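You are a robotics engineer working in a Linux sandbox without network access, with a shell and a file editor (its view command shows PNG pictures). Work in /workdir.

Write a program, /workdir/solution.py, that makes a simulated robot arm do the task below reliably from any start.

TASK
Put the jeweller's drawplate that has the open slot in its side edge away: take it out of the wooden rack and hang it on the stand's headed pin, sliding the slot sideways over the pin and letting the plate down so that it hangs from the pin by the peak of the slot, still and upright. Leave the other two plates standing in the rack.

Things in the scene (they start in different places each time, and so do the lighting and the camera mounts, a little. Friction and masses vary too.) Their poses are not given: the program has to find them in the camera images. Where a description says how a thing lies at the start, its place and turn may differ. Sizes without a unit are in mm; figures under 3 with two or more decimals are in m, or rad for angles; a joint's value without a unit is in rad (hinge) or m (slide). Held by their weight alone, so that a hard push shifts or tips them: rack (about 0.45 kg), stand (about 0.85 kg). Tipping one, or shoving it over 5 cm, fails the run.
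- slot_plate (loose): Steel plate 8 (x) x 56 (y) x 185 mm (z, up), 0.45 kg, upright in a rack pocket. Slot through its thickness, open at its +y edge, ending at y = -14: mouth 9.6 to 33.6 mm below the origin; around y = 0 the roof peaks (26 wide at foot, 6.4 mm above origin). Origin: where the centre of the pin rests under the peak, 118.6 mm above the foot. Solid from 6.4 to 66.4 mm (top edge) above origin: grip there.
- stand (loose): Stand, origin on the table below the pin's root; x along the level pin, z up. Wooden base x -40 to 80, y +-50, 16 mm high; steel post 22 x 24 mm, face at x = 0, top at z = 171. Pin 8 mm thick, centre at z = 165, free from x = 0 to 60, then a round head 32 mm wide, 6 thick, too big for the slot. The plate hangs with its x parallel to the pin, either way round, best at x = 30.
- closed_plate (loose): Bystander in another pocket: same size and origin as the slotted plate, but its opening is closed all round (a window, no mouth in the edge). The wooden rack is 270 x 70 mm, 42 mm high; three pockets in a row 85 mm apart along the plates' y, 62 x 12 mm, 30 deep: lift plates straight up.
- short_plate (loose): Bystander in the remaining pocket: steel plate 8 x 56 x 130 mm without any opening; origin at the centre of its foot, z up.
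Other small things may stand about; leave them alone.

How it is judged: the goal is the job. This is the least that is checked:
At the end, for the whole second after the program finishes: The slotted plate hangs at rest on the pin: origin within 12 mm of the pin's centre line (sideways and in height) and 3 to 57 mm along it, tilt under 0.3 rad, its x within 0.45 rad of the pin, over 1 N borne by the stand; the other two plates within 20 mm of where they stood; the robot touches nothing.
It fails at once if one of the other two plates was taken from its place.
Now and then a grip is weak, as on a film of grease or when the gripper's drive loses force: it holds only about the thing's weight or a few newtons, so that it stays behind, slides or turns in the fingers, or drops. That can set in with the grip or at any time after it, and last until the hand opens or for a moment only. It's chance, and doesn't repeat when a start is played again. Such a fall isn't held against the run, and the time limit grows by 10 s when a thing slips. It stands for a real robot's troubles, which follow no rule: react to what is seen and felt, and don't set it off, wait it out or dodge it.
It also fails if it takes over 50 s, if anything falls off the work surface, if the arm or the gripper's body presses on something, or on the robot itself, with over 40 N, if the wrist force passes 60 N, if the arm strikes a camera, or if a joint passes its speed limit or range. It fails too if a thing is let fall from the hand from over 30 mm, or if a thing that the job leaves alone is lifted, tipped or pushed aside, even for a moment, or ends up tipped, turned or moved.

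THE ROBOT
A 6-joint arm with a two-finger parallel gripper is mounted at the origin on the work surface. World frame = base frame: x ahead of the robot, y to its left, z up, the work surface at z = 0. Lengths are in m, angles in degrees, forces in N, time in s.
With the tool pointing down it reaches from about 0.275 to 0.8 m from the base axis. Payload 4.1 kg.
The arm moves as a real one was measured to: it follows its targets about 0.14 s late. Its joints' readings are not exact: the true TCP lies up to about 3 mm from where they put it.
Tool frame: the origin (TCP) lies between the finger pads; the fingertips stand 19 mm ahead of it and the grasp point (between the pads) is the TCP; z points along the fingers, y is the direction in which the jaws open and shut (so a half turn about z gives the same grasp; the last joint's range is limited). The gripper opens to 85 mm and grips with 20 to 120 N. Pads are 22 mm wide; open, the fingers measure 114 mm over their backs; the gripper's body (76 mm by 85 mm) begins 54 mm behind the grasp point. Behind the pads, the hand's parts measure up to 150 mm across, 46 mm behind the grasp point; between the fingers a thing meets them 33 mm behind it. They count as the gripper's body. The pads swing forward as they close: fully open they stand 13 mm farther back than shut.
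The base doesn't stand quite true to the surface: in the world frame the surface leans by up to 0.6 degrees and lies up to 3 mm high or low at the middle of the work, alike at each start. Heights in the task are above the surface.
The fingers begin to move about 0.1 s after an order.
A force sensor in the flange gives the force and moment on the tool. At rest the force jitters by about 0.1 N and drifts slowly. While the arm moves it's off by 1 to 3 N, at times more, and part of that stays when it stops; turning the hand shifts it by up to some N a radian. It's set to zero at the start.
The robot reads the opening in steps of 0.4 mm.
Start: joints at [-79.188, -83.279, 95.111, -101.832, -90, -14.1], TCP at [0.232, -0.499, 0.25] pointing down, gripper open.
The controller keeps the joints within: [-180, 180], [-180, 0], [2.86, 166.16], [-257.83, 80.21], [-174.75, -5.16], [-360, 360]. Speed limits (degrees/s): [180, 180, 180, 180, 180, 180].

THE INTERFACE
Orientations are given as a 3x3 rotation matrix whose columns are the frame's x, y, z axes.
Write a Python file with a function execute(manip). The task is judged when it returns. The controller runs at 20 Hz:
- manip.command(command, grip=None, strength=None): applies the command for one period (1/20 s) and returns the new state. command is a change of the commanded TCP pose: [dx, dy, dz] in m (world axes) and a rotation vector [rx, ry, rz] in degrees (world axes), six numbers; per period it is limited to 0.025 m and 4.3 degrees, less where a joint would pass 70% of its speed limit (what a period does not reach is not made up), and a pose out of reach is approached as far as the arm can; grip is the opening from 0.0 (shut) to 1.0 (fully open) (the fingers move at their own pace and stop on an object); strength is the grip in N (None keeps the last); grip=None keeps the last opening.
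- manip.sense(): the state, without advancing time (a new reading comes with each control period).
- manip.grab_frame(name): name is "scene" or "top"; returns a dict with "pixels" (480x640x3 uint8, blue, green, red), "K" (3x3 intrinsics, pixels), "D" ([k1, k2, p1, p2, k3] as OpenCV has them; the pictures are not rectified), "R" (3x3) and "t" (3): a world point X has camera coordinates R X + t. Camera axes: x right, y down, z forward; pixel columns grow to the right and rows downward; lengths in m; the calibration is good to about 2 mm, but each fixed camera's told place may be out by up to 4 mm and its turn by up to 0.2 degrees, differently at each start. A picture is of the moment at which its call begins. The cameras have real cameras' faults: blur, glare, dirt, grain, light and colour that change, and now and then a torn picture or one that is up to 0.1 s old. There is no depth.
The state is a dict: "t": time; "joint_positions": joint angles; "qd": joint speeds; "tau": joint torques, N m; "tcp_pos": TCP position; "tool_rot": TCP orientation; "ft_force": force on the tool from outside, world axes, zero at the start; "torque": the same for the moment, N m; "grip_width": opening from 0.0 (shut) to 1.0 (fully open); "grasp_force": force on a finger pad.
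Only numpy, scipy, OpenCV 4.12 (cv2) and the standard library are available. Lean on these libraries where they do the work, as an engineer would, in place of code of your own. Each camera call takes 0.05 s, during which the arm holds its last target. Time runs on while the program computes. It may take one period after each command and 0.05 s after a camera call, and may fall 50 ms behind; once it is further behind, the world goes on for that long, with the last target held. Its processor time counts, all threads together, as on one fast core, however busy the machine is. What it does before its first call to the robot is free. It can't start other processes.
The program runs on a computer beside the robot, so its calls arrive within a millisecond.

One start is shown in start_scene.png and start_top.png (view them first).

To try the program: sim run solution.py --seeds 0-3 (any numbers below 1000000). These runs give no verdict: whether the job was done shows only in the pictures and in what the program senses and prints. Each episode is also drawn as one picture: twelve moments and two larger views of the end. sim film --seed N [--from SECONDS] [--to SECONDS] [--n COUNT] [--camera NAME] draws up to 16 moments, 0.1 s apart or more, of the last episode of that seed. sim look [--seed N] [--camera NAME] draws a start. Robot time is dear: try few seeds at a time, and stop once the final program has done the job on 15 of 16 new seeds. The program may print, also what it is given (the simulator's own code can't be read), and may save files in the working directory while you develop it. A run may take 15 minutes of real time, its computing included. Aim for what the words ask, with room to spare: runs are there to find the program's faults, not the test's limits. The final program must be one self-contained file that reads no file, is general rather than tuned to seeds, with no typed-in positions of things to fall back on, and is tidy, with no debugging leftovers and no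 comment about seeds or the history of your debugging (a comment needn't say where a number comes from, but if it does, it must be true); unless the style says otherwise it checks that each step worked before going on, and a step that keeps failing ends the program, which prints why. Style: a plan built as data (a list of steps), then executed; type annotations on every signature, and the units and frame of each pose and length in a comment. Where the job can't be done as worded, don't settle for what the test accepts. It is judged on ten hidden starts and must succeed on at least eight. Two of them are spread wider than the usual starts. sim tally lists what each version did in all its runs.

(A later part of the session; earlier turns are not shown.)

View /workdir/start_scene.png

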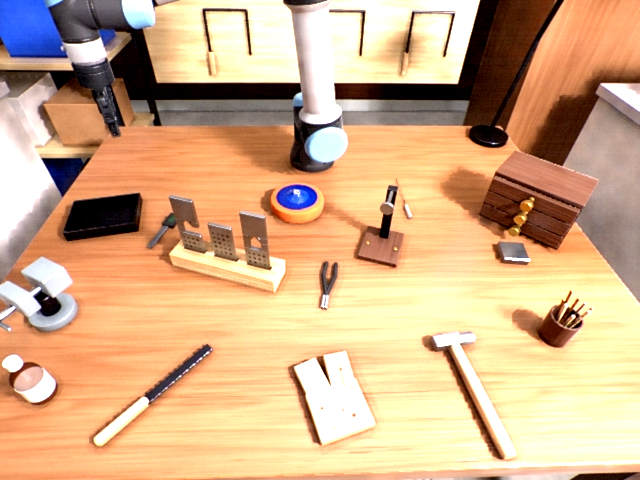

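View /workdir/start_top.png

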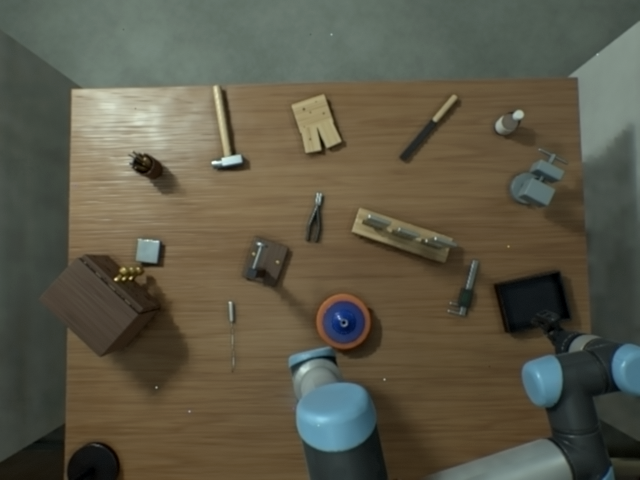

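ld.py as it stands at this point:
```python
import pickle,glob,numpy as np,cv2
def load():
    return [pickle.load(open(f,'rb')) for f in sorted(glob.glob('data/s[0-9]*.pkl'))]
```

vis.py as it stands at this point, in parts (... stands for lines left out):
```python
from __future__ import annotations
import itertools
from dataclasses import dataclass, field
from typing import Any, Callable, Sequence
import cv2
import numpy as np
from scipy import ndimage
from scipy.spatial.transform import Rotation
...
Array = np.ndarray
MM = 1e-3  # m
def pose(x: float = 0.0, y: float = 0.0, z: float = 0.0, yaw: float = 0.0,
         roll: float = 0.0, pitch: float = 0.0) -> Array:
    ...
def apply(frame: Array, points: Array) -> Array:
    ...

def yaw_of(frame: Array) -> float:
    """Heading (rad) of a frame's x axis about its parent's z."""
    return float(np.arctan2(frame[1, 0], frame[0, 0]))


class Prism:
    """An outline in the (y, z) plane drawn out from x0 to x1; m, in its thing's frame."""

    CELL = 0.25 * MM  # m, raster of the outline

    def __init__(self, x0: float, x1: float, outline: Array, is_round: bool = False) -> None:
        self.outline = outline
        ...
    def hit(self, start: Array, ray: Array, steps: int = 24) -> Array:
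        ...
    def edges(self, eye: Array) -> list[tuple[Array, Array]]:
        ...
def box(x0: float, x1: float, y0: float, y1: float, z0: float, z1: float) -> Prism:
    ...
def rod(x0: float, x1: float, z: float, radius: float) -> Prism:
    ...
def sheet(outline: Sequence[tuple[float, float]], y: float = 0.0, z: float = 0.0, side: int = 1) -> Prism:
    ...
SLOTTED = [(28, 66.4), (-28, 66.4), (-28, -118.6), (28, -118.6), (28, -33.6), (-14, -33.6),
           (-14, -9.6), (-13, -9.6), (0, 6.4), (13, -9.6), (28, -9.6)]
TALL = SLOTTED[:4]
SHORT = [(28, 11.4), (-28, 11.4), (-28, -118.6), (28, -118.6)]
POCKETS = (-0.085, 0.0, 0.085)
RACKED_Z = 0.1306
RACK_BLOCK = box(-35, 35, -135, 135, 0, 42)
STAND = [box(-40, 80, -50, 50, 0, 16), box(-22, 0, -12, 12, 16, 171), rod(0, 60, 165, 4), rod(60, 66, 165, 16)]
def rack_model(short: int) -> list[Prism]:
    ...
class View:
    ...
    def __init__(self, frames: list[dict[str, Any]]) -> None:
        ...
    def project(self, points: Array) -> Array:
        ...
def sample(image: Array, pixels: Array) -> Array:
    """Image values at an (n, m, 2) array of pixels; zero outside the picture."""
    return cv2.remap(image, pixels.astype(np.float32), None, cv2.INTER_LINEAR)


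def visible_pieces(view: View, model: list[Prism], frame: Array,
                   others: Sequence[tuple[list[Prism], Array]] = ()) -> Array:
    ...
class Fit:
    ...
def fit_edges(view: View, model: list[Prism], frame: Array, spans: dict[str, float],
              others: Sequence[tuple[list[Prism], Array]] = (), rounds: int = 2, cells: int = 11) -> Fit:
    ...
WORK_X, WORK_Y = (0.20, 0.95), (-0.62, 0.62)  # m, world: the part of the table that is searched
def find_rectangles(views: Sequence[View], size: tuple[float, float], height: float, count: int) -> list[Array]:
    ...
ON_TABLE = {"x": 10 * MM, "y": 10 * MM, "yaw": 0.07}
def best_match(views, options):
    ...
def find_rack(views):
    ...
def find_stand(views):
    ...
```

```bash
cd /workdir; cat > solution.py <<'E'
"""Take the slotted drawplate out of its rack and hang it on the stand's pin.

The rack and the stand are found by fitting their edges in both cameras.  The held plate
is then measured against the stand in one camera, after its foot has touched the pin,
so that the errors of the cameras and of the arm drop out of the hanging.

Units and frames: lengths are in m and angles in rad unless a comment says otherwise.
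A pose is a 4x4 matrix.  "World" is the robot's base frame and "tool" the TCP frame.
Plate frame: origin where the pin rests, x through the plate, +y to the mouth, z up.
Stand frame: origin on the table under the pin's root, x along the pin, z up.
Rack frame: origin on the table under its centre, y along the row of pockets, z up.
"""
from __future__ import annotations

import itertools
from dataclasses import dataclass
from typing import Any, Callable, Sequence

import cv2
import numpy as np
from scipy import ndimage
from scipy.spatial.transform import Rotation

cv2.setNumThreads(1)

Array = np.ndarray
MM = 1e-3  # m


class StepFailed(Exception):
    """A step's check showed that it did not work."""


class PlateLost(StepFailed):
    """The plate is not where it should be, neither in the fingers nor on the pin."""


# ------------------------------------------------------------------ geometry
def pose(x: float = 0.0, y: float = 0.0, z: float = 0.0,
         yaw: float = 0.0, pitch: float = 0.0, roll: float = 0.0) -> Array:
    """Pose from a shift (m, parent frame) and turns (rad) about z, the new y and the new x."""
    out = np.eye(4)
    out[:3, :3] = Rotation.from_euler("ZYX", [yaw, pitch, roll]).as_matrix()
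    out[:3, 3] = x, y, z
    return out


def inverse(frame: Array) -> Array:
    return np.linalg.inv(frame)


def apply(frame: Array, points: Array) -> Array:
    """Points (m) given in `frame`, expressed in its parent frame."""
    return points @ frame[:3, :3].T + frame[:3, 3]


def yaw_of(frame: Array) -> float:
    """Heading (rad) of a frame's x axis about its parent's z."""
    return float(np.arctan2(frame[1, 0], frame[0, 0]))


def turn_between(start: Array, end: Array) -> Array:
    """Rotation vector (rad, parent axes) that turns one pose into the other."""
    return Rotation.from_matrix(end[:3, :3] @ start[:3, :3].T).as_rotvec()


class Prism:
    """An outline in the (y, z) plane drawn out from x0 to x1; m, in its thing's frame."""

    CELL = 0.25 * MM  # m, raster of the outline

    def __init__(self, x0: float, x1: float, outline: Array, is_round: bool = False) -> None:
        self.outline = outline
        self.is_round = is_round
        self.low = np.r_[x0, outline.min(0)]
        self.high = np.r_[x1, outline.max(0)]
        self.caps = [np.c_[np.full(len(outline), x), outline] for x in (x0, x1)]
        cells = np.round((outline - self.low[1:]) / self.CELL).astype(np.int32)
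        self.mask = np.zeros(cells.max(0)[::-1] + 1, np.uint8)
        cv2.fillPoly(self.mask, [cells], 1)

    def blocks(self, start: Array, ray: Array) -> Array:
        """Which of the rays (starts in m and directions, the thing's frame) pass through the prism."""
        safe = np.where(np.abs(ray) < 1e-9, 1e-9, ray)
        a, b = (self.low - start) / safe, (self.high - start) / safe
        near, far = np.maximum(np.minimum(a, b).max(1), 0.0), np.maximum(a, b).min(1)
        blocked = far > near
        depth = np.linspace(near[blocked], far[blocked], 26, axis=1)[:, 1:-1, None]
        yz = start[blocked, None, 1:] + depth * ray[blocked, None, 1:]
        cell = np.round((yz - self.low[1:]) / self.CELL).astype(int)
        blocked[blocked] = self.mask[cell[..., 1], cell[..., 0]].any(1)
        return blocked

    def edges(self, eye: Array) -> list[tuple[Array, Array]]:
        """End points of the edges that can show from `eye`; m, the thing's frame."""
        lines = [pair for cap in self.caps for pair in zip(cap, np.roll(cap, -1, 0))]
        corners: Sequence[int] = range(len(self.outline))
        if self.is_round:
            sight = eye[1:] - self.outline.mean(0)
            across = self.outline @ np.array([-sight[1], sight[0]])
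            corners = (across.argmin(), across.argmax())
        return lines + [(self.caps[0][i], self.caps[1][i]) for i in corners]


Model = list[Prism]
Placed = tuple[Model, Array]  # a model and its pose (m, world)
Outline = Sequence[tuple[float, float]]  # (y, z) corners, mm, plate frame


def box(x0: float, x1: float, y0: float, y1: float, z0: float, z1: float) -> Prism:
    """Box between the given bounds (mm, its thing's frame)."""
    return Prism(x0 * MM, x1 * MM, np.array([(y0, z0), (y1, z0), (y1, z1), (y0, z1)]) * MM)


def rod(x0: float, x1: float, z: float, radius: float) -> Prism:
    """Cylinder along x at height z (mm, its thing's frame)."""
    turn = np.linspace(0, 2 * np.pi, 16, endpoint=False)
    return Prism(x0 * MM, x1 * MM, np.c_[radius * np.cos(turn), z + radius * np.sin(turn)] * MM, True)


def sheet(outline: Outline, y: float = 0.0, z: float = 0.0, side: int = 1) -> Prism:
    """An 8 mm plate, mirrored in y if side is -1, with its origin at y, z (m, its thing's frame)."""
    return Prism(-4 * MM, 4 * MM, np.array(outline) * (side, 1) * MM + (y, z))


# ------------------------------------------------------------------ the things
# Outlines: mm, plate frame.  BRIDGE is the steel that closes the mouth of the closed plate.
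SLOTTED = [(28, 66.4), (-28, 66.4), (-28, -118.6), (28, -118.6), (28, -33.6), (-14, -33.6),
           (-14, -9.6), (-13, -9.6), (0, 6.4), (13, -9.6), (28, -9.6)]
TALL = SLOTTED[:4]
SHORT = [(28, 11.4), (-28, 11.4), (-28, -118.6), (28, -118.6)]
BRIDGE = [(28, -9.6), (14, -9.6), (14, -33.6), (28, -33.6)]
PLATE = [sheet(SLOTTED)]
FOOT_Z, MOUTH_Z, TOP_Z = -0.1186, -0.0216, 0.0664  # m, plate frame: foot, middle of the mouth, top edge

RACK_BLOCK = box(-35, 35, -135, 135, 0, 42)
POCKETS_Y = (-0.085, 0.0, 0.085)  # m, rack frame
RACKED_Z = 0.012 - FOOT_Z  # m, rack frame: origin of a plate that stands in a pocket

STAND = [box(-40, 80, -50, 50, 0, 16), box(-22, 0, -12, 12, 16, 171), rod(0, 60, 165, 4), rod(60, 66, 165, 16)]
HANG_X, PIN_Z, PIN_RADIUS = 0.030, 0.165, 0.004  # m, stand frame
POST_AXIS = np.linspace((-0.011, 0.0, 0.03), (-0.011, 0.0, 0.13), 6)  # m, stand frame

HAND = [box(-11, 11, -18, 18, -20, 19), box(-20, 20, -55, 55, -100, -20)]  # tool frame: what hides a held plate


def rack_model(short: int) -> Model:
    """The rack and its plates, the short one in the given pocket."""
    return [RACK_BLOCK] + [sheet(SHORT if i == short else TALL, y, RACKED_Z) for i, y in enumerate(POCKETS_Y)]


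# ------------------------------------------------------------------ vision
WORK_X, WORK_Y = (0.20, 0.95), (-0.62, 0.62)  # m, world: the part of the table that is searched
ON_TABLE = {"x": 12 * MM, "y": 12 * MM, "yaw": 0.07}  # m, rad, thing's frame: play of a fit on the table
MIN_SCORE = 0.2  # edge evidence under which a fit is not believed


class View:
    """A calibrated picture: the median of a few frames, which is rid of tears and of some grain."""

    def __init__(self, frames: Sequence[dict[str, Any]]) -> None:
        self.K, self.D, self.R, self.t = (np.asarray(frames[0][key], float) for key in "KDRt")
        self.eye = -self.R.T @ self.t  # m, world
        median = np.median([frame["pixels"] for frame in frames], axis=0).astype(np.float32)
        self.lab = cv2.cvtColor(median / 255, cv2.COLOR_BGR2Lab)
        self.gx, self.gy = contrast_gradients(self.lab, 0.6)

    def project(self, points: Array) -> Array:
        """Pixels of world points (m), in an array of any shape."""
        cam = points @ self.R.T + self.t
        x, y = cam[..., 0] / cam[..., 2], cam[..., 1] / cam[..., 2]
        k1, k2, p1, p2, k3 = self.D
        r2 = x * x + y * y
        gain = 1 + r2 * (k1 + r2 * (k2 + r2 * k3))
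        u = x * gain + 2 * p1 * x * y + p2 * (r2 + 2 * x * x)
        v = y * gain + 2 * p2 * x * y + p1 * (r2 + 2 * y * y)
        return np.stack([self.K[0, 0] * u + self.K[0, 2], self.K[1, 1] * v + self.K[1, 2]], -1)


@dataclass
class Fit:
    frame: Array  # pose of the model; m, world
    score: float  # mean edge evidence along the model's edges, 0 to 1


def contrast_gradients(image: Array, blur: float) -> tuple[Array, Array]:
    """Colour gradients (blur in px) in units of the gradient that is usual nearby, so that glare matters little."""
    smooth = cv2.GaussianBlur(image, (0, 0), blur)
    gx, gy = (cv2.Scharr(smooth, cv2.CV_32F, *order, scale=1 / 32) for order in ((1, 0), (0, 1)))
    usual = cv2.GaussianBlur(np.sqrt((gx ** 2 + gy ** 2).sum(2)), (0, 0), 8)[..., None] + 0.4
    return gx / usual, gy / usual


def sample(image: Array, pixels: Array) -> Array:
    """Image values at an (n, m, 2) array of pixels; zero outside the picture."""
    return cv2.remap(image, pixels.astype(np.float32), None, cv2.INTER_LINEAR)


def visible_pieces(view: View, model: Model, frame: Array, others: Sequence[Placed]) -> Array:
    """Short visible pieces of the edges of a model at `frame` (world): (n, 2, 3) ends; m, model frame."""
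    eye = apply(inverse(frame), view.eye)
    chains = [np.linspace(a, b, max(1, round(np.linalg.norm(b - a) / (14 * MM))) + 1)
              for prism in model for a, b in prism.edges(eye)]
    pieces = np.concatenate([np.stack([chain[:-1], chain[1:]], 1) for chain in chains])
    middle = apply(frame, pieces.mean(1))
    ray = view.eye - middle
    ray /= np.linalg.norm(ray, axis=1, keepdims=True)
    hidden = np.zeros(len(pieces), bool)
    for prisms, place in ((model, frame), *others):
        start = apply(inverse(place), middle + 1.5 * MM * ray)
        for prism in prisms:
            hidden |= prism.blocks(start, ray @ place[:3, :3])
    return pieces[~hidden]


def edge_evidence(view: View, ends: Array, normal: Array, offsets: Array) -> Array:
    """Evidence (0 to 1) of an edge along each piece when shifted along its normal by each offset; px."""
    spots = np.linspace(ends[:, 0], ends[:, 1], 9, axis=1)[:, 1::2]
    pixels = (spots[:, :, None] + offsets[:, None] * normal[:, None, None]).reshape(-1, len(offsets), 2)
    gx, gy = (sample(g, pixels).reshape(len(ends), 4, -1, 3).mean(1) for g in (view.gx, view.gy))
    nx, ny = normal[:, 0, None, None], normal[:, 1, None, None]
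    across = np.maximum(np.linalg.norm(gx * nx + gy * ny, axis=2) - np.linalg.norm(gx * ny - gy * nx, axis=2), 0)
    return ndimage.gaussian_filter1d(across / (across + 2.0), 1.5, axis=1)


def fit_edges(view: View, model: Model, frame: Array, play: dict[str, float],
              others: Sequence[Placed] = (), rough: bool = False) -> Fit:
    """Move a model from `frame` (world) onto the picture's edges.

    `play` names the arguments of pose() that may vary, and by how much (m, rad; model frame).
    `others` may hide parts of the model.
    """
    pieces = visible_pieces(view, model, frame, others)
    if len(pieces) < 8:
        return Fit(frame, 0.0)
    span = np.array(list(play.values()))
    grid = np.array(list(itertools.product(np.linspace(-1, 1, 7 if rough else 11), repeat=len(play))))
    for share in (1.0,) if rough else (1.0, 0.35):
        ends = view.project(apply(frame, pieces))
        along = ends[:, 1] - ends[:, 0]
        length = np.linalg.norm(along, axis=1) + 1e-6
        normal = along[:, ::-1] * (1, -1) / length[:, None]
        nudged = [view.project(apply(frame @ pose(**{name: 1e-4}), pieces)) for name in play]
        slope = np.array([((n - ends).mean(1) * normal).sum(1) / 1e-4 for n in nudged])  # px per m or rad
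        reach = np.ceil(1.3 * share * (span @ np.abs(slope)).max()) + 1  # px
        evidence = edge_evidence(view, ends, normal, np.arange(-reach, reach + 0.1, 0.25))
        best = np.zeros(len(play))
        for zoom in (1.0, 0.25):
            trials = best + grid * span * share * zoom
            index = np.round((trials @ slope + reach) * 4).astype(int)
            scores = evidence[np.arange(len(ends)), index] @ length / length.sum()
            best = trials[scores.argmax()]
        frame = frame @ pose(**dict(zip(play, best)))
    return Fit(frame, float(scores.max()))


def table_grid(cell: float, height: float) -> Array:
    """Points `cell` apart over the searched area at a height: (rows of y, columns of x, 3); m, world."""
    return np.stack(np.broadcast_arrays(np.arange(*WORK_X, cell)[None], np.arange(*WORK_Y, cell)[:, None], height), -1)


GRID_CELL = 3 * MM  # m


def find_rectangles(views: Sequence[View], size: tuple[float, float], height: float, count: int,
                    bonus: Array | float = 0.0) -> list[Array]:
    """Likeliest centres (poses on the table, world) of a level rectangle of a size (x, y; m) at a height (m).

    `bonus` is added to the score of each point of the table grid.
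    """
    plane = table_grid(GRID_CELL, height)
    field = np.zeros((2, *plane.shape[:2]), np.float32)  # edge directions as cos and sin of twice the angle
    for view in views:
        gx, gy = contrast_gradients(sample(view.lab, view.project(plane)), 0.8)
        field += np.array([(gx * gx - gy * gy).sum(2), 2 * (gx * gy).sum(2)]) / ((gx * gx + gy * gy).sum(2) + 2.25)
    field = ndimage.gaussian_filter(field, (0, 1, 1))
    radius = int(np.hypot(*size) / 2 / GRID_CELL) + 2
    corners = np.array([(1, -1, 0), (1, 1, 0), (-1, 1, 0), (-1, -1, 0)]) * (*size, 0) / 2
    yaws = np.radians(np.arange(-90, 90, 3.0))
    scores = np.zeros((len(yaws), *plane.shape[:2]), np.float32)
    for k, yaw in enumerate(yaws):
        points = np.round((apply(pose(yaw=yaw), corners)[:, :2] / GRID_CELL + radius) * 16).astype(int)
        sides = np.zeros((2, 2 * radius + 1, 2 * radius + 1), np.uint8)
        for i in range(4):
            cv2.line(sides[i % 2], points[i], points[(i + 1) % 4], 255, 1, cv2.LINE_AA, 4)
        kernel = (sides[0].astype(np.float32) - sides[1]) / sides.sum()
        aligned = field[0] * np.float32(np.cos(2 * yaw)) + field[1] * np.float32(np.sin(2 * yaw))
        scores[k] = cv2.filter2D(aligned, -1, kernel, borderType=cv2.BORDER_CONSTANT) + bonus
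    found = []
    for _ in range(count):
        k, j, i = np.unravel_index(scores.argmax(), scores.shape)
        found.append(pose(*plane[j, i, :2], yaw=yaws[k]))
        scores[np.arange(k - 5, k + 6) % len(yaws), max(j - 5, 0):j + 6, max(i - 5, 0):i + 6] = -1
    return found


def rough_score(views: Sequence[View], model: Model, frame: Array) -> float:
    """Mean edge evidence of all views for a model near `frame` (on the table, world)."""
    return float(np.mean([fit_edges(view, model, frame, ON_TABLE, rough=True).score for view in views]))


@dataclass
class Sighting:
    """Where a thing on the table stands; m, world."""
    frame: Array  # best estimate from both cameras
    seen: Array  # where it appears to the scene camera


def locate(name: str, scene: View, top: View, model: Model, frame: Array) -> Sighting:
    """Fit a model near `frame` (world) in both views; the scene camera is the weaker one in depth."""
    front, above = (fit_edges(view, model, frame, ON_TABLE) for view in (scene, top))
    front = fit_edges(scene, model, front.frame, ON_TABLE)
    apart = np.linalg.norm(front.frame[:3, 3] - above.frame[:3, 3])
    print(name, front.score, above.score, apart)  #DBG
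    if front.score < MIN_SCORE or front.score + above.score < 2.5 * MIN_SCORE or apart > 25 * MM:
        raise StepFailed(f"the {name} was not recognised")
    x, y = above.frame[:2, 3] + (0.3, 0.5) * (front.frame - above.frame)[:2, 3]
    return Sighting(pose(x, y, yaw=yaw_of(front.frame)), front.frame)


def find_rack(scene: View, top: View) -> tuple[Sighting, int]:
    """The rack, and the pocket of the short plate."""
    models = [rack_model(short) for short in range(3)]
    options = itertools.product(range(3), find_rectangles((scene, top), (0.07, 0.27), 0.042, 5))
    short, frame = max(options, key=lambda option: rough_score((scene, top), models[option[0]], option[1]))
    return locate("rack", scene, top, models[short], frame), short


def find_stand(scene: View, top: View) -> Sighting:
    """The stand, told from other blocks by its dark post."""
    light = cv2.GaussianBlur(scene.lab[..., 0], (0, 0), 1.0)
    darkness = 1 - light / (cv2.morphologyEx(light, cv2.MORPH_CLOSE, np.ones((1, 31), np.uint8)) + 5)
    posts = np.mean([sample(darkness, scene.project(table_grid(GRID_CELL, z))) for z in POST_AXIS[:, 2]], axis=0)
    near_post = cv2.dilate(posts, cv2.getStructuringElement(cv2.MORPH_ELLIPSE, (23, 23)))

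    def merit(frame: Array) -> float:
        post = sample(darkness, scene.project(apply(frame, POST_AXIS))[None]).mean()
        return rough_score((scene, top), STAND, frame) + 0.1 * post

    bases = find_rectangles((scene, top), (0.12, 0.10), 0.016, 12, 0.5 * near_post)
    options = [base @ pose(yaw=turn) @ pose(x=-0.02) for base in bases for turn in (0, np.pi)]
    return locate("stand", scene, top, STAND, max(options, key=merit))


def draw_faces(view: View, plates: Sequence[Model], frame: Array, corner: Array, size: Array) -> Array:
    """Draw plates that stand in a row (`frame`: their pose, world) into a window of the picture (px).

    Gives each pixel's shares of background, upward faces, narrow sides and broad faces.
    """
    zoom = 6
    eye = apply(inverse(frame), view.eye)
    canvas = np.zeros(size[::-1] * zoom, np.uint8)
    for plate in sorted(plates, key=lambda parts: -abs(parts[0].outline[:, 0].mean() - eye[1])):
        faces = []
        for prism in plate:
            far, near = prism.caps if eye[0] > 0 else prism.caps[::-1]
            faces.append((3, near))
            spin = np.sign(cv2.contourArea(prism.outline.astype(np.float32), True))
            for i, step in enumerate(near - np.roll(near, 1, 0)):
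                normal = spin * np.array([0, step[2], -step[1]])
                if normal @ (eye - near[i]) > 0:
                    faces.append((1 if normal[2] > 1e-9 else 2, np.array([near[i - 1], near[i], far[i], far[i - 1]])))
        for label, points in sorted(faces, key=lambda face: face[0]):
            pixels = (view.project(apply(frame, points)) - corner + 0.5) * zoom - 0.5
            cv2.fillPoly(canvas, [np.round(pixels * 16).astype(np.int32)], label, shift=4)
    shares = cv2.resize(np.eye(4, dtype=np.float32)[canvas], size, interpolation=cv2.INTER_AREA)
    return cv2.GaussianBlur(shares, (0, 0), 0.7)


def colour_misfit(shares: Array, colours: Array, pixels: Array) -> float:
    """How badly one colour per kind of face and a sloping background explain the pixels; glints count little."""
    spread = (pixels - pixels.mean(0)) / pixels.std(0)
    basis = np.c_[shares, shares[:, :1] * spread]
    ridge = np.diag([0.1] * 4 + [0.02 * len(pixels)] * 2)
    colours = (colours - colours.mean(0)) * (1, 2.5, 2.5) / 3
    error = np.zeros(len(pixels))
    for _ in range(6):
        weighted = basis.T / (1 + error)
        error = ((colours - basis @ np.linalg.solve(weighted @ basis + ridge, weighted @ colours)) ** 2).sum(1)
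    return float(np.log1p(error).mean())


def mouth_evidence(view: View, rack: Array, short: int, pocket: int, side: int) -> float:
    """How much better an open mouth than a closed edge explains one side of a plate (`rack`: pose, world)."""
    y = POCKETS_Y[pocket]
    zone = np.array(list(itertools.product((-4, 4), (0, side * 36), (-40, -2)))) * MM + (0, y, RACKED_Z)  # m, rack
    hull = cv2.convexHull(view.project(apply(rack, zone)).astype(np.float32))[:, 0]
    corner = np.floor(hull.min(0)).astype(int) - 3
    size = np.ceil(hull.max(0)).astype(int) + 4 - corner
    mask = np.zeros(size[::-1], np.uint8)
    cv2.fillConvexPoly(mask, np.round((hull - corner) * 16).astype(np.int32), 1, shift=4)
    pixels = np.argwhere(mask)[:, ::-1] + corner
    colours = sample(view.lab, pixels[None])[0]
    neighbours = [[prism] for i, prism in enumerate(rack_model(short)[1:]) if i != pocket]
    slotted, bridge = (sheet(outline, y, RACKED_Z, side) for outline in (SLOTTED, BRIDGE))
    as_open, as_closed = (colour_misfit(draw_faces(view, [plate, *neighbours], rack, corner, size)[mask > 0],
                                        colours, pixels) for plate in ([slotted], [slotted, bridge]))
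    return as_closed - as_open


def find_slotted_plate(scene: View, rack: Sighting, short: int) -> Array:
    """Pose (m, rack frame) of the tall plate that has a mouth."""
    ranked = sorted((mouth_evidence(scene, rack.seen, short, pocket, side), pocket, side)
                    for pocket in range(3) if pocket != short for side in (1, -1))
    print('mouth', np.round(ranked, 2).tolist())  #DBG
    evidence, pocket, side = ranked[-1]
    if evidence - ranked[-2][0] < 0.1:
        raise StepFailed("the slotted plate could not be told from the closed one")
    return pose(y=POCKETS_Y[pocket], z=RACKED_Z, yaw=0.0 if side > 0 else np.pi)


# ------------------------------------------------------------------ the arm
PERIOD = 0.05  # s
FULL_OPENING = 0.085  # m
ACCELERATION, TURN_SPEED = 1.0, 1.3  # m/s^2 and rad/s: peaks of a move
SHOULDER_Z, ARM_LENGTH = 0.1625, 0.80  # m: height of the shoulder (world), and upper arm plus forearm not quite straight
WRIST_OUT, WRIST_ASIDE, WRIST_UP = 0.0997, 0.1333, 0.254  # m: the forearm's end from a downward TCP

Guard = Callable[[], bool]  # true when a move has to stop


def in_reach(tool: Array) -> bool:
    """Whether the arm reaches a downward tool pose (m, world)."""
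    radial = np.sqrt(max(tool[0, 3] ** 2 + tool[1, 3] ** 2 - WRIST_ASIDE ** 2, 0.0)) - WRIST_OUT
    return bool(np.hypot(radial, tool[2, 3] + WRIST_UP - SHOULDER_Z) <= ARM_LENGTH)


def drawn_in(tool: Array) -> Array:
    """A tool pose (m, world), moved towards the base along its jaws' axis as far as reach requires."""
    step = pose(y=-2 * MM * np.sign(tool[:2, 1] @ tool[:2, 3]))
    for _ in range(50):
        if in_reach(tool):
            break
        tool = tool @ step
    return tool


class Arm:
    """Smooth, guarded moves.  All poses are of the tool; m, world."""

    def __init__(self, manip: Any) -> None:
        self.manip = manip
        self.state = manip.sense()
        self.target = self.tool
        self.holding = False

    @property
    def tool(self) -> Array:
        out = np.eye(4)
        out[:3, :3], out[:3, 3] = self.state["tool_rot"], self.state["tcp_pos"]
        return out

    @property
    def opening(self) -> float:
        """Gap between the pads, m."""
        return self.state["grip_width"] * FULL_OPENING

    @property
    def wrench(self) -> Array:
        """Force (N) and moment (N m) on the tool, world axes."""
        return np.r_[self.state["ft_force"], self.state["torque"]]

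    def look(self, camera: str, frames: int = 3) -> View:
        return View([self.manip.grab_frame(camera) for _ in range(frames)])

    def tick(self, goal: Array, grip: float | None = None, strength: float | None = None) -> None:
        """Command a pose for one period."""
        change = np.r_[goal[:3, 3] - self.target[:3, 3], np.degrees(turn_between(self.target, goal))]
        self.state = self.manip.command(change, grip, strength)
        self.target = goal
        if self.holding and self.opening < 3 * MM:
            self.holding = False
            raise PlateLost("the plate slipped out of the fingers")

    def rest(self, seconds: float) -> Array:
        """Hold still; gives the mean wrench of that time."""
        readings = []
        for _ in range(round(seconds / PERIOD)):
            self.tick(self.target)
            readings.append(self.wrench)
        return np.mean(readings, axis=0)

    def set_fingers(self, opening: float, strength: float | None = None) -> None:
        """Order an opening (m) and a grip (N)."""
        self.tick(self.target, opening / FULL_OPENING, strength)

    def move(self, goal: Array, speed: float, guard: Guard | None = None, swing: bool = False) -> bool:
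        """Move to `goal` at up to `speed` (m/s), straight or on a swing round the base, and settle.

        False if the guard stopped the move.
        """
        start, turn = self.target, turn_between(self.target, goal)
        ends = np.array([start[:3, 3], goal[:3, 3]])
        polar = np.c_[np.hypot(ends[:, 0], ends[:, 1]), np.arctan2(ends[:, 1], ends[:, 0])]

        def between(share: float) -> Array:
            out = np.eye(4)
            out[:3, :3] = Rotation.from_rotvec(share * turn).as_matrix() @ start[:3, :3]
            out[:3, 3] = ends[0] + share * (ends[1] - ends[0])
            if swing:
                radius, bearing = polar[0] + share * (polar[1] - polar[0])
                out[:2, 3] = radius * np.cos(bearing), radius * np.sin(bearing)
            return out

        length = np.linalg.norm(ends - between(0.5)[:3, 3], axis=1).sum()
        seconds = max(np.pi / 2 * max(length / speed, np.linalg.norm(turn) / TURN_SPEED),
                      np.pi * np.sqrt(length / 2 / ACCELERATION), 0.2)
        shares = (1 - np.cos(np.linspace(0, np.pi, int(seconds / PERIOD) + 2)[1:])) / 2
        for share in np.r_[shares, np.ones(5)]:
            self.tick(between(share))
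            if guard is not None and guard():
                self.tick(self.tool)
                self.rest(0.2)
                return False
        return True

    def reach(self, goal: Array, speed: float, swing: bool = False) -> None:
        """Move through free space, making up for what the controller left out; fails on meeting anything."""
        for _ in range(3):
            if not self.move(goal, speed, self.force_over(12.0), swing):
                raise StepFailed("the hand met something on its way")
            if np.linalg.norm(self.state["tcp_pos"] - goal[:3, 3]) > 2 * MM:
                self.rest(0.2)
            if np.linalg.norm(self.state["tcp_pos"] - goal[:3, 3]) <= 2 * MM:
                return
            self.target = self.tool
        raise StepFailed("the arm does not reach the pose it needs")

    def force_over(self, limit: float) -> Guard:
        """Guard against a change of force of more than `limit` (N)."""
        before = self.wrench[:3]
        return lambda: bool(np.linalg.norm(self.wrench[:3] - before) > limit)

    def lower_until_borne(self, depth: float) -> Array:
        """Creep down by up to `depth` (m) until something bears the load; gives the pose of that moment."""
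        recent = [self.rest(0.15)[2]] * 8
        for _ in range(round(depth / (0.5 * MM))):
            self.tick(pose(z=-0.5 * MM) @ self.target)
            if self.wrench[2] - np.median(recent[-8:]) > 2.2:
                self.tick(self.tool)
                return self.target
            recent.append(self.wrench[2])
        raise StepFailed("nothing was felt under the plate")


# ------------------------------------------------------------------ the job
GRASP = pose(z=TOP_Z - 0.025, yaw=np.pi / 2, roll=np.pi)  # the tool; m, plate frame
SOFT_GRIP, FIRM_GRIP = 20.0, 100.0  # N
JAWS_OPEN = 0.045  # m
TRAVEL_Z = 0.28  # m, world: height of the empty TCP that clears everything
CARRY_Z = 0.215 - FOOT_Z  # m, world: height of the plate's origin at which its foot clears everything
BESIDE_Y = -0.046  # m, plate frame at its hanging pose: from where the plate slides over the pin
FAST, STEADY, SLOW = 0.5, 0.25, 0.05  # m/s


def nearest_turn(options: Sequence[Array], frame: Array) -> Array:
    """The option that is the least turn away from `frame` (poses in one frame)."""
    return min(options, key=lambda option: np.linalg.norm(turn_between(frame, option)))


class Job:
    """What is known of the scene, and the steps that act on it."""

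    rack: Sighting
    stand: Sighting
    racked: Array  # the slotted plate in its pocket; m, rack frame
    in_hand: Array  # the held plate; m, tool frame
    hung: Array  # the plate as it is to hang; m, world

    def __init__(self, manip: Any) -> None:
        self.arm = Arm(manip)

    @property
    def plate(self) -> Array:
        """Pose of the held plate; m, world."""
        return self.arm.tool @ self.in_hand

    def tool_for(self, plate: Array) -> Array:
        """Tool pose that puts the held plate at `plate`; m, world."""
        return plate @ inverse(self.in_hand)

    def fit_plate(self, guesses: Sequence[Array], play: dict[str, float], beside: Sighting) -> Array:
        """The plate's pose (m, world) as the scene camera shows it relative to a thing `beside` it."""
        view = self.arm.look("scene")
        shift = pose(*(beside.seen - beside.frame)[:3, 3])
        others = [(HAND, shift @ self.arm.tool), (STAND, self.stand.seen), ([RACK_BLOCK], self.rack.seen)]
        fits = [fit_edges(view, PLATE, shift @ guess, play, others) for guess in guesses]
        best = max(fits, key=lambda fit: fit.score)
        d = inverse(guesses[0]) @ inverse(shift) @ best.frame  #DBG
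        print('  plate fit %.2f' % best.score, np.round(d[:3, 3] * 1e3, 1), np.round(np.degrees(turn_between(np.eye(4), d)), 1))  #DBG
        if best.score < MIN_SCORE:
            raise StepFailed("the plate is not seen where it should be")
        return inverse(shift) @ best.frame

    def survey(self) -> None:
        scene, top = self.arm.look("scene", 5), self.arm.look("top", 5)
        self.rack, short = find_rack(scene, top)
        self.racked = find_slotted_plate(scene, self.rack, short)
        self.stand = find_stand(scene, top)

    def approach(self) -> None:
        plate = self.rack.frame @ self.racked
        grasp = nearest_turn([plate @ GRASP @ pose(yaw=turn) for turn in (0, np.pi)], self.arm.tool)
        self.in_hand = inverse(grasp) @ plate
        self.arm.holding = False
        self.arm.set_fingers(JAWS_OPEN)
        if np.linalg.norm(self.arm.tool[:2, 3] - grasp[:2, 3]) > 15 * MM:
            self.arm.reach(pose(z=TRAVEL_Z - grasp[2, 3]) @ grasp, FAST, swing=True)
        else:
            self.arm.rest(0.4)
        self.arm.reach(grasp, 0.15)

    def grip(self) -> None:
        """Close softly and give way to the plate, so that the rack is not dragged; then grip firmly."""
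        arm = self.arm
        free = arm.rest(0.15)
        arm.set_fingers(0.0, SOFT_GRIP)
        for _ in range(18):
            push = (arm.wrench - free)[:3] @ arm.target[:3, 1]  # N, along the jaws' axis
            excess = push - np.clip(push, -0.8, 0.8)
            arm.tick(arm.target @ pose(y=np.clip(0.25 * excess, -0.7, 0.7) * MM))
        print('  gave way', np.round((self.plate - self.rack.frame @ self.racked)[:3, 3] * 1e3, 1), arm.opening)  #DBG
        arm.set_fingers(0.0, FIRM_GRIP)
        arm.rest(0.2)
        if not 4 * MM < arm.opening < 11 * MM:
            raise StepFailed(f"the fingers closed to {arm.opening / MM:.1f} mm, not on the plate")
        arm.holding = True

    def ease_up(self) -> None:
        """Raise the plate within its pocket and see that it comes along."""
        play = {"y": 6 * MM, "z": 12 * MM, "roll": 0.04}
        before = self.fit_plate([self.plate], play, self.rack)
        self.arm.reach(pose(z=0.02) @ self.arm.target, STEADY)
        after = self.fit_plate([pose(z=z) @ before for z in (0.02, 0.005)], play, self.rack)
        if after[2, 3] - before[2, 3] < 0.016:
            self.arm.move(pose(z=before[2, 3] - after[2, 3]) @ self.arm.target, SLOW, self.arm.force_over(8.0))
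            raise StepFailed("the plate stayed behind")

    def lift(self) -> None:
        high = pose(z=CARRY_Z - self.plate[2, 3]) @ self.arm.target
        if not in_reach(high):
            self.arm.reach(pose(z=0.04) @ self.arm.target, STEADY)
        self.arm.reach(drawn_in(high), STEADY)

    def carry(self) -> None:
        options = [self.stand.frame @ pose(HANG_X, 0.0, PIN_Z, turn) for turn in (0, np.pi)]
        self.hung = nearest_turn(options, self.plate)
        self.arm.reach(drawn_in(self.tool_for(pose(z=CARRY_Z - PIN_Z) @ self.hung)), FAST, swing=True)

    def check_hold(self) -> None:
        """See whether the plate has slid or turned in the fingers."""
        guesses = [self.arm.tool @ pose(z=slide, pitch=turn) @ self.in_hand
                   for slide in (0.0, 0.015, 0.03) for turn in (0.0, -0.12, 0.12)]
        plate = self.fit_plate(guesses, {"y": 12 * MM, "z": 10 * MM, "roll": 0.07}, self.stand)
        self.in_hand = inverse(self.arm.tool) @ plate

    def gauge(self) -> None:
        """Touch the pin with the plate's foot for its height; the camera then gives the rest of its pose."""
        on_pin = self.hung @ pose(z=PIN_RADIUS - FOOT_Z)
        self.arm.reach(self.tool_for(pose(z=0.013) @ on_pin), STEADY)
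        touch = self.arm.lower_until_borne(0.03)
        print('  touch', (touch @ self.in_hand - on_pin)[2, 3] * 1e3)  #DBG
        self.in_hand = inverse(touch) @ on_pin
        self.arm.reach(pose(z=0.01) @ touch, STEADY)
        plate = self.fit_plate([self.plate], {"x": 12 * MM, "y": 8 * MM, "roll": 0.04}, self.stand)
        self.in_hand = inverse(self.arm.tool) @ plate

    def line_up(self) -> None:
        """Bring the mouth level with the pin, beside it."""
        entry = self.hung @ pose(y=BESIDE_Y, z=-MOUTH_Z)
        self.arm.reach(self.tool_for(pose(z=self.plate[2, 3] - entry[2, 3]) @ entry), STEADY)
        self.arm.reach(self.tool_for(entry), STEADY)
        for _ in range(3):
            plate = self.fit_plate([self.plate], {"y": 6 * MM, "z": 10 * MM, "roll": 0.05}, self.stand)
            self.in_hand = inverse(self.arm.tool) @ plate
            if np.linalg.norm((plate - entry)[:3, 3]) < 2.5 * MM:
                return
            self.arm.reach(self.tool_for(entry), STEADY)
        raise StepFailed("the plate does not keep still in the fingers")

    def slide_on(self) -> None:
        free, start = self.arm.rest(0.15), self.arm.target
        log = []  #DBG

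        def pushes_stand() -> bool:
            log.append((self.arm.wrench - free)[3:] @ self.hung[:3, 0])  #DBG
            return abs((self.arm.wrench - free)[3:] @ self.hung[:3, 0]) > 0.3  # N m, about the pin

        if not self.arm.move(self.tool_for(self.hung @ pose(z=-MOUTH_Z)), SLOW, pushes_stand):
            self.arm.reach(start, SLOW)
            raise StepFailed("the plate's edge met the pin")
        print('  slide moment', np.abs(log).max())  #DBG

    def let_down(self) -> None:
        self.arm.move(self.tool_for(self.hung @ pose(z=0.004)), SLOW, self.arm.force_over(3.5))
        touch = self.arm.lower_until_borne(0.012)
        print('  seat', (touch @ self.in_hand - self.hung)[2, 3] * 1e3)  #DBG

    def let_go(self) -> None:
        self.arm.holding = False
        self.arm.set_fingers(0.03, SOFT_GRIP)
        self.arm.rest(0.5)
        if self.arm.opening < 0.02:
            raise StepFailed("the fingers did not open")
        self.arm.reach(pose(z=0.07) @ self.arm.target, STEADY)

    def confirm(self) -> None:
        self.arm.rest(0.8)
        plate = self.fit_plate([self.hung], {"x": 15 * MM, "y": 10 * MM, "roll": 0.1}, self.stand)
        if abs((inverse(self.hung) @ plate)[1, 3]) > 6 * MM:
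            raise PlateLost("the plate does not hang by the peak of its slot")


@dataclass(frozen=True)
class Step:
    name: str
    action: Callable[[Job], None]
    retry_from: str  # the step to go back to when this one fails


PLAN = [
    Step("survey", Job.survey, "survey"),
    Step("approach", Job.approach, "approach"),
    Step("grip", Job.grip, "approach"),
    Step("ease up", Job.ease_up, "approach"),
    Step("lift", Job.lift, "lift"),
    Step("carry", Job.carry, "lift"),
    Step("check hold", Job.check_hold, "check hold"),
    Step("gauge", Job.gauge, "check hold"),
    Step("line up", Job.line_up, "line up"),
    Step("slide on", Job.slide_on, "line up"),
    Step("let down", Job.let_down, "let down"),
    Step("let go", Job.let_go, "let go"),
    Step("confirm", Job.confirm, "confirm"),
]
MAX_FAILURES = 3  # of one step


def execute(manip: Any) -> None:
    job = Job(manip)
    names = [step.name for step in PLAN]
    failures = dict.fromkeys(names, 0)
    index = 0
    while index < len(PLAN):
        step = PLAN[index]
        print('%.2f' % job.arm.state['t'], step.name)  #DBG
        try:
            step.action(job)
            index += 1
        except StepFailed as reason:
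            failures[step.name] += 1
            print(f"'{step.name}' failed: {reason}")
            if failures[step.name] >= MAX_FAILURES or isinstance(reason, PlateLost):
                print(f"Giving up: '{step.name}' keeps failing.")
                return
            index = names.index(step.retry_from)
    print("The plate hangs on the pin.")
E
cat > mkdev.py <<'E'
src=open('solution.py').read()
src+='''
_execute=execute
def execute(manip):
    import pickle,time
    class W:
        log=[];frames=[]
        def sense(s): return manip.sense()
        def command(s,c,g=None,st=None):
            r=manip.command(c,g,st); s.log.append((c,g,st,r)); return r
        def grab_frame(s,n):
            f=manip.grab_frame(n); s.frames.append((manip.sense()['t'],n,f)); return f
    w=W()
    try: _execute(w)
    finally:
        name='data/r_%d.pkl'%time.time_ns(); print(name)
        pickle.dump((w.log,w.frames),open(name,'wb'))
'''
open('dev.py','w').write(src)
E
cat > go.sh <<'E'
python3 mkdev.py; sim run ${2:-dev.py} --seeds $1 > log; python3 - <<'P'
import re,os
for blk in re.split(r'(?m)^(?=seed \d+:)',open('log').read()):
    m=re.match(r'seed (\d+):.*?(data/r_\d+.pkl)',blk,re.S)
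    if m: os.rename(m[2],'data/run%03d.pkl'%int(m[1]))
P
cat log >> alllog
E
cat > t5.py <<'E'
from ld import *; from solution import *
for i,c in enumerate(load()):
    s,t=View(c['scene']),View(c['top']); print('==',i)
    r,sh=find_rack(s,t); p=find_slotted_plate(s,r,sh); st=find_stand(s,t); print(st.frame[:2,3].round(3),round(np.degrees(yaw_of(st.frame))))
E
OMP_NUM_THREADS=1 python3 t5.py | sed -E 's/(\.[0-9]{3})[0-9]+/\1/g' | paste - - - - - ; bash go.sh 0-3; cat log
```

```text
== 0	rack 0.359 0.442 0.014	mouth [[-0.57, 2.0, 1.0], [-0.53, 0.0, -1.0], [-0.39, 2.0, -1.0], [0.59, 0.0, 1.0]]	stand 0.340 0.311 0.013	[0.499 0.327] 10
== 1	rack 0.399 0.420 0.007	mouth [[-0.62, 1.0, -1.0], [-0.6, 0.0, 1.0], [-0.56, 0.0, -1.0], [0.49, 1.0, 1.0]]	stand 0.410 0.282 0.006	[ 0.594 -0.11 ] -4
== 2	rack 0.326 0.372 0.007	mouth [[-0.57, 1.0, -1.0], [-0.42, 1.0, 1.0], [-0.23, 0.0, -1.0], [0.83, 0.0, 1.0]]	stand 0.409 0.293 0.007	[0.433 0.27 ] -18
== 3	rack 0.371 0.451 0.000	mouth [[-0.87, 1.0, -1.0], [-0.68, 2.0, 1.0], [-0.46, 2.0, -1.0], [0.55, 1.0, 1.0]]	stand 0.366 0.299 0.002	[ 0.503 -0.304] -14
== 4	rack 0.381 0.361 0.004	mouth [[-0.77, 2.0, -1.0], [-0.74, 0.0, -1.0], [-0.63, 2.0, 1.0], [0.79, 0.0, 1.0]]	stand 0.405 0.294 0.004	[0.508 0.155] -13
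== 5	rack 0.358 0.391 0.003	mouth [[-0.56, 1.0, -1.0], [-0.41, 1.0, 1.0], [-0.29, 2.0, -1.0], [0.44, 2.0, 1.0]]	stand 0.347 0.298 0.002	[ 0.661 -0.222] -19
== 6	rack 0.348 0.441 0.001	mouth [[-0.65, 0.0, -1.0], [-0.64, 1.0, 1.0], [-0.61, 1.0, -1.0], [0.75, 0.0, 1.0]]	stand 0.368 0.298 0.002	[0.457 0.257] -6
== 7	rack 0.426 0.445 0.002	mouth [[-0.72, 1.0, -1.0], [-0.69, 2.0, -1.0], [-0.42, 2.0, 1.0], [0.9, 1.0, 1.0]]	stand 0.418 0.322 0.004	[ 0.649 -0.219] 13
== 8	rack 0.382 0.424 0.000	mouth [[-0.75, 0.0, -1.0], [-0.73, 1.0, -1.0], [-0.66, 1.0, 1.0], [0.81, 0.0, 1.0]]	stand 0.383 0.272 0.004	[0.571 0.206] -5
== 9	rack 0.460 0.409 0.011	mouth [[-0.64, 0.0, -1.0], [-0.53, 1.0, 1.0], [-0.52, 1.0, -1.0], [0.6, 0.0, 1.0]]	stand 0.409 0.289 0.005	[ 0.651 -0.173] 17
== 10	rack 0.366 0.397 0.003	mouth [[-0.91, 2.0, 1.0], [-0.84, 0.0, -1.0], [-0.58, 2.0, -1.0], [1.02, 0.0, 1.0]]	stand 0.370 0.290 0.001	[0.467 0.238] 14
== 11	rack 0.395 0.440 0.003	mouth [[-1.04, 2.0, -1.0], [-0.99, 0.0, 1.0], [-0.88, 0.0, -1.0], [0.93, 2.0, 1.0]]	stand 0.399 0.261 0.014	[0.478 0.271] -14
== 12	rack 0.359 0.414 0.001	mouth [[-0.42, 0.0, -1.0], [-0.35, 1.0, 1.0], [-0.27, 1.0, -1.0], [0.59, 0.0, 1.0]]	stand 0.363 0.251 0.003	[ 0.474 -0.247] -16
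== 13	rack 0.322 0.362 0.005	mouth [[-0.75, 1.0, -1.0], [-0.65, 0.0, -1.0], [-0.62, 0.0, 1.0], [0.51, 1.0, 1.0]]	stand 0.399 0.239 0.007	[ 0.555 -0.241] -20
== 14	rack 0.352 0.377 0.002	mouth [[-0.54, 2.0, -1.0], [-0.54, 0.0, -1.0], [-0.44, 0.0, 1.0], [0.54, 2.0, 1.0]]	stand 0.352 0.296 0.002	[ 0.516 -0.311] 9
== 15	rack 0.394 0.351 0.004	mouth [[-0.91, 1.0, 1.0], [-0.84, 1.0, -1.0], [-0.71, 0.0, -1.0], [0.61, 0.0, 1.0]]	stand 0.386 0.289 0.003	[0.603 0.262] -6
== 16	rack 0.345 0.379 0.005	mouth [[-1.02, 2.0, -1.0], [-0.97, 2.0, 1.0], [-0.5, 1.0, -1.0], [0.7, 1.0, 1.0]]	stand 0.389 0.277 0.008	[ 0.521 -0.251] 15
== 17	rack 0.374 0.393 0.007	mouth [[-0.88, 0.0, -1.0], [-0.7, 1.0, -1.0], [-0.63, 0.0, 1.0], [0.8, 1.0, 1.0]]	stand 0.344 0.252 0.009	[0.55  0.192] 5
== 18	rack 0.468 0.382 0.000	mouth [[-0.89, 1.0, 1.0], [-0.65, 1.0, -1.0], [-0.54, 0.0, -1.0], [0.73, 0.0, 1.0]]	stand 0.376 0.287 0.001	[ 0.504 -0.253] 4
== 19	rack 0.468 0.413 0.005	mouth [[-0.69, 0.0, 1.0], [-0.65, 2.0, -1.0], [-0.57, 0.0, -1.0], [0.29, 2.0, 1.0]]	stand 0.441 0.312 0.009	[ 0.457 -0.129] 2
== 20	rack 0.380 0.421 0.000	mouth [[-0.86, 1.0, -1.0], [-0.81, 0.0, 1.0], [-0.78, 0.0, -1.0], [0.85, 1.0, 1.0]]	stand 0.392 0.239 0.003	[ 0.485 -0.19 ] 19
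== 21	rack 0.368 0.332 0.011	mouth [[-0.88, 2.0, -1.0], [-0.75, 0.0, -1.0], [-0.72, 0.0, 1.0], [0.72, 2.0, 1.0]]	stand 0.361 0.297 0.011	[0.566 0.199] -15
== 22	rack 0.383 0.421 0.006	mouth [[-0.9, 0.0, -1.0], [-0.73, 0.0, 1.0], [-0.44, 2.0, -1.0], [0.47, 2.0, 1.0]]	stand 0.373 0.221 0.004	[ 0.581 -0.111] 14
== 23	rack 0.367 0.364 0.007	mouth [[-1.01, 2.0, -1.0], [-0.99, 0.0, -1.0], [-0.84, 2.0, 1.0], [0.7, 0.0, 1.0]]	stand 0.389 0.281 0.004	[0.533 0.189] -11
== 24	rack 0.417 0.421 0.004	mouth [[-0.88, 1.0, 1.0], [-0.68, 2.0, -1.0], [-0.58, 1.0, -1.0], [0.65, 2.0, 1.0]]	stand 0.393 0.307 0.005	[ 0.433 -0.153] -16
== 25	rack 0.359 0.417 0.003	mouth [[-0.83, 1.0, 1.0], [-0.81, 1.0, -1.0], [-0.09, 0.0, -1.0], [0.76, 0.0, 1.0]]	stand 0.368 0.270 0.003	[0.379 0.277] 12
== 26	rack 0.407 0.376 0.006	mouth [[-0.97, 1.0, 1.0], [-0.96, 0.0, -1.0], [-0.9, 1.0, -1.0], [0.76, 0.0, 1.0]]	stand 0.410 0.280 0.011	[0.584 0.206] -13
== 27	rack 0.359 0.403 0.002	mouth [[-0.84, 2.0, -1.0], [-0.61, 0.0, 1.0], [-0.53, 0.0, -1.0], [1.15, 2.0, 1.0]]	stand 0.371 0.292 0.005	[ 0.67  -0.146] -12
seed 0: ran (23.22 s, 1.97 s of it while the program computed)
  peaks (forces smoothed over 0.04 s; joint_speed as a share of its limit): {'wrist_N': 6.07, 'joint_speed': 0.43}
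  printed:
    0.00 survey
    rack 0.36015241005235044 0.44222725411001806 0.013931519267913825
    mouth [[-0.61, 0.0, -1.0], [-0.53, 2.0, 1.0], [-0.4, 2.0, -1.0], [0.56, 0.0, 1.0]]
    stand 0.341212285378317 0.31130504748114307 0.013275962481161106
    0.00 approach
    5.46 grip
      gave way [ 0. -0.  0.] 0.007685831381733022
    6.81 ease up
      plate fit 0.37 [ 0.  -0.8 -0.4] [0.4 0.  0. ]
      plate fit 0.39 [-0.   0.3 -2.8] [-0.2  0.   0. ]
    7.56 lift
    9.16 carry
    11.26 check hold
      plate fit 0.34 [ 0.   4.4 -0.4] [ 0.3 -0.  -0. ]
    11.26 gauge
      touch 1.3213434221753806
      plate fit 0.32 [-0.8  0.3  0. ] [ 0.7  0.  -0. ]
    14.12 line up
      plate fit 0.31 [-0.  -1.9 -0.8] [-0.6  0.  -0. ]
    16.02 slide on
      slide moment 0.06009837477905412
    18.07 let down
      seat 0.4558136384160971
    19.57 let go
    20.98 confirm
      plate fit 0.32 [0.5 0.3 0. ] [-0.6 -0.   0. ]
    The plate hangs on the pin.
    data/r_1799218322974213815.pkl
seed 1: ran (23.62 s, 2.22 s of it while the program computed)
  peaks (forces smoothed over 0.04 s; joint_speed as a share of its limit): {'wrist_N': 6.08, 'joint_speed': 0.33}
  printed:
    0.00 survey
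    rack 0.398775371656134 0.42095326868465044 0.007218754828056727
    mouth [[-0.63, 1.0, -1.0], [-0.61, 0.0, 1.0], [-0.53, 0.0, -1.0], [0.45, 1.0, 1.0]]
    stand 0.4114463359696557 0.2824647125160801 0.006317745817203233
    0.00 approach
    6.65 grip
      gave way [-0.3 -0.6  0. ] 0.007685831381733022
    8.00 ease up
      plate fit 0.30 [ 0.   0.8 -2.8] [-0.1  0.   0. ]
      plate fit 0.32 [-0.  -0.1 -0.4] [-0.5 -0.  -0. ]
    8.75 lift
    10.35 carry
    11.70 check hold
      plate fit 0.43 [-0.   1.1 -0.2] [ 0.2 -0.   0. ]
    11.70 gauge
      touch 0.41310528729121554
      plate fit 0.40 [-0.6 -0.4  0. ] [-0.4 -0.  -0. ]
    14.67 line up
      plate fit 0.34 [ 0.   0.9 -0.3] [-0.1  0.   0. ]
    16.57 slide on
      slide moment 0.03632853339872108
    18.57 let down
      seat 1.8820427325156597
    19.92 let go
    21.32 confirm
      plate fit 0.35 [-0.5  0.5  0. ] [0.1 0.  0. ]
    The plate hangs on the pin.
    data/r_1799218314350233314.pkl
seed 2: ran (23.8 s, 1.9 s of it while the program computed)
  peaks (forces smoothed over 0.04 s; joint_speed as a share of its limit): {'wrist_N': 6.56, 'joint_speed': 0.57}
  printed:
    0.00 survey
    rack 0.32671356314519967 0.3730745281992697 0.0077650464006481235
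    mouth [[-0.57, 1.0, -1.0], [-0.41, 1.0, 1.0], [-0.25, 0.0, -1.0], [0.83, 0.0, 1.0]]
    stand 0.40999607442891395 0.2946270999156752 0.007392275642423994
    0.00 approach
    5.38 grip
      gave way [-0. -0.  0.] 0.007685831381733022
    6.73 ease up
      plate fit 0.21 [ 0.  -6.5 -7. ] [-0.3 -0.   0. ]
      plate fit 0.23 [-0.  -0.2  1.7] [ 2.4 -0.  -0. ]
    7.56 lift
    9.23 carry
    11.48 check hold
      plate fit 0.45 [ 0.  -1.4  1.3] [ 0.5 -0.   0. ]
    11.48 gauge
      touch -0.07812364715376052
      plate fit 0.46 [-0.4  0.5 -0. ] [-0.5 -0.   0. ]
    14.50 line up
      plate fit 0.39 [-0.  -0.1 -1.6] [ 0.1 -0.   0. ]
    16.40 slide on
      slide moment 0.04059004065170855
    18.45 let down
      seat -1.613834009453724
    20.15 let go
    21.55 confirm
      plate fit 0.37 [2.2 0.7 0. ] [ 0.4 -0.   0. ]
    The plate hangs on the pin.
    data/r_1799218315700138040.pkl
seed 3: ran (25.73 s, 2.18 s of it while the program computed)
  peaks (forces smoothed over 0.04 s; joint_speed as a share of its limit): {'wrist_N': 6.27, 'joint_speed': 0.37}
  printed:
    0.00 survey
    rack 0.37102360991273076 0.45232323418612097 0.0007590596521190923
    mouth [[-0.84, 1.0, -1.0], [-0.65, 2.0, 1.0], [-0.44, 2.0, -1.0], [0.54, 1.0, 1.0]]
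    stand 0.366569505031254 0.29878484106561776 0.002779213644369868
    0.00 approach
    7.61 grip
      gave way [-0.2 -0.   0. ] 0.007685831381733022
    8.96 ease up
      plate fit 0.33 [ 0. -1. -1.] [-0.1 -0.   0. ]
      plate fit 0.36 [-0.  -0.2  0.4] [-0.5 -0.   0. ]
    9.81 lift
    11.47 carry
    13.72 check hold
      plate fit 0.35 [ 0.  -0.4 -1.5] [-0.1  0.  -0. ]
    13.72 gauge
      touch 0.43461670458799784
      plate fit 0.35 [-1.8 -0.   0. ] [-0.2  0.  -0. ]
    16.63 line up
      plate fit 0.34 [ 0.  -0.5 -2. ] [-0.7 -0.  -0. ]
    18.53 slide on
      slide moment 0.04235514047615254
    20.53 let down
      seat 0.5367439987390143
    22.03 let go
    23.43 confirm
      plate fit 0.34 [1.8 1.8 0. ] [ 1.2 -0.   0. ]
    The plate hangs on the pin.
    data/r_1799218319371247363.pkl
seed 0 drawn, picture: /workdir/pics/film_33_0.png
seed 1 drawn, picture: /workdir/pics/film_33_1.png
seed 2 drawn, picture: /workdir/pics/film_33_2.png
seed 3 drawn, picture: /workdir/pics/film_33_3.png
4 run
```

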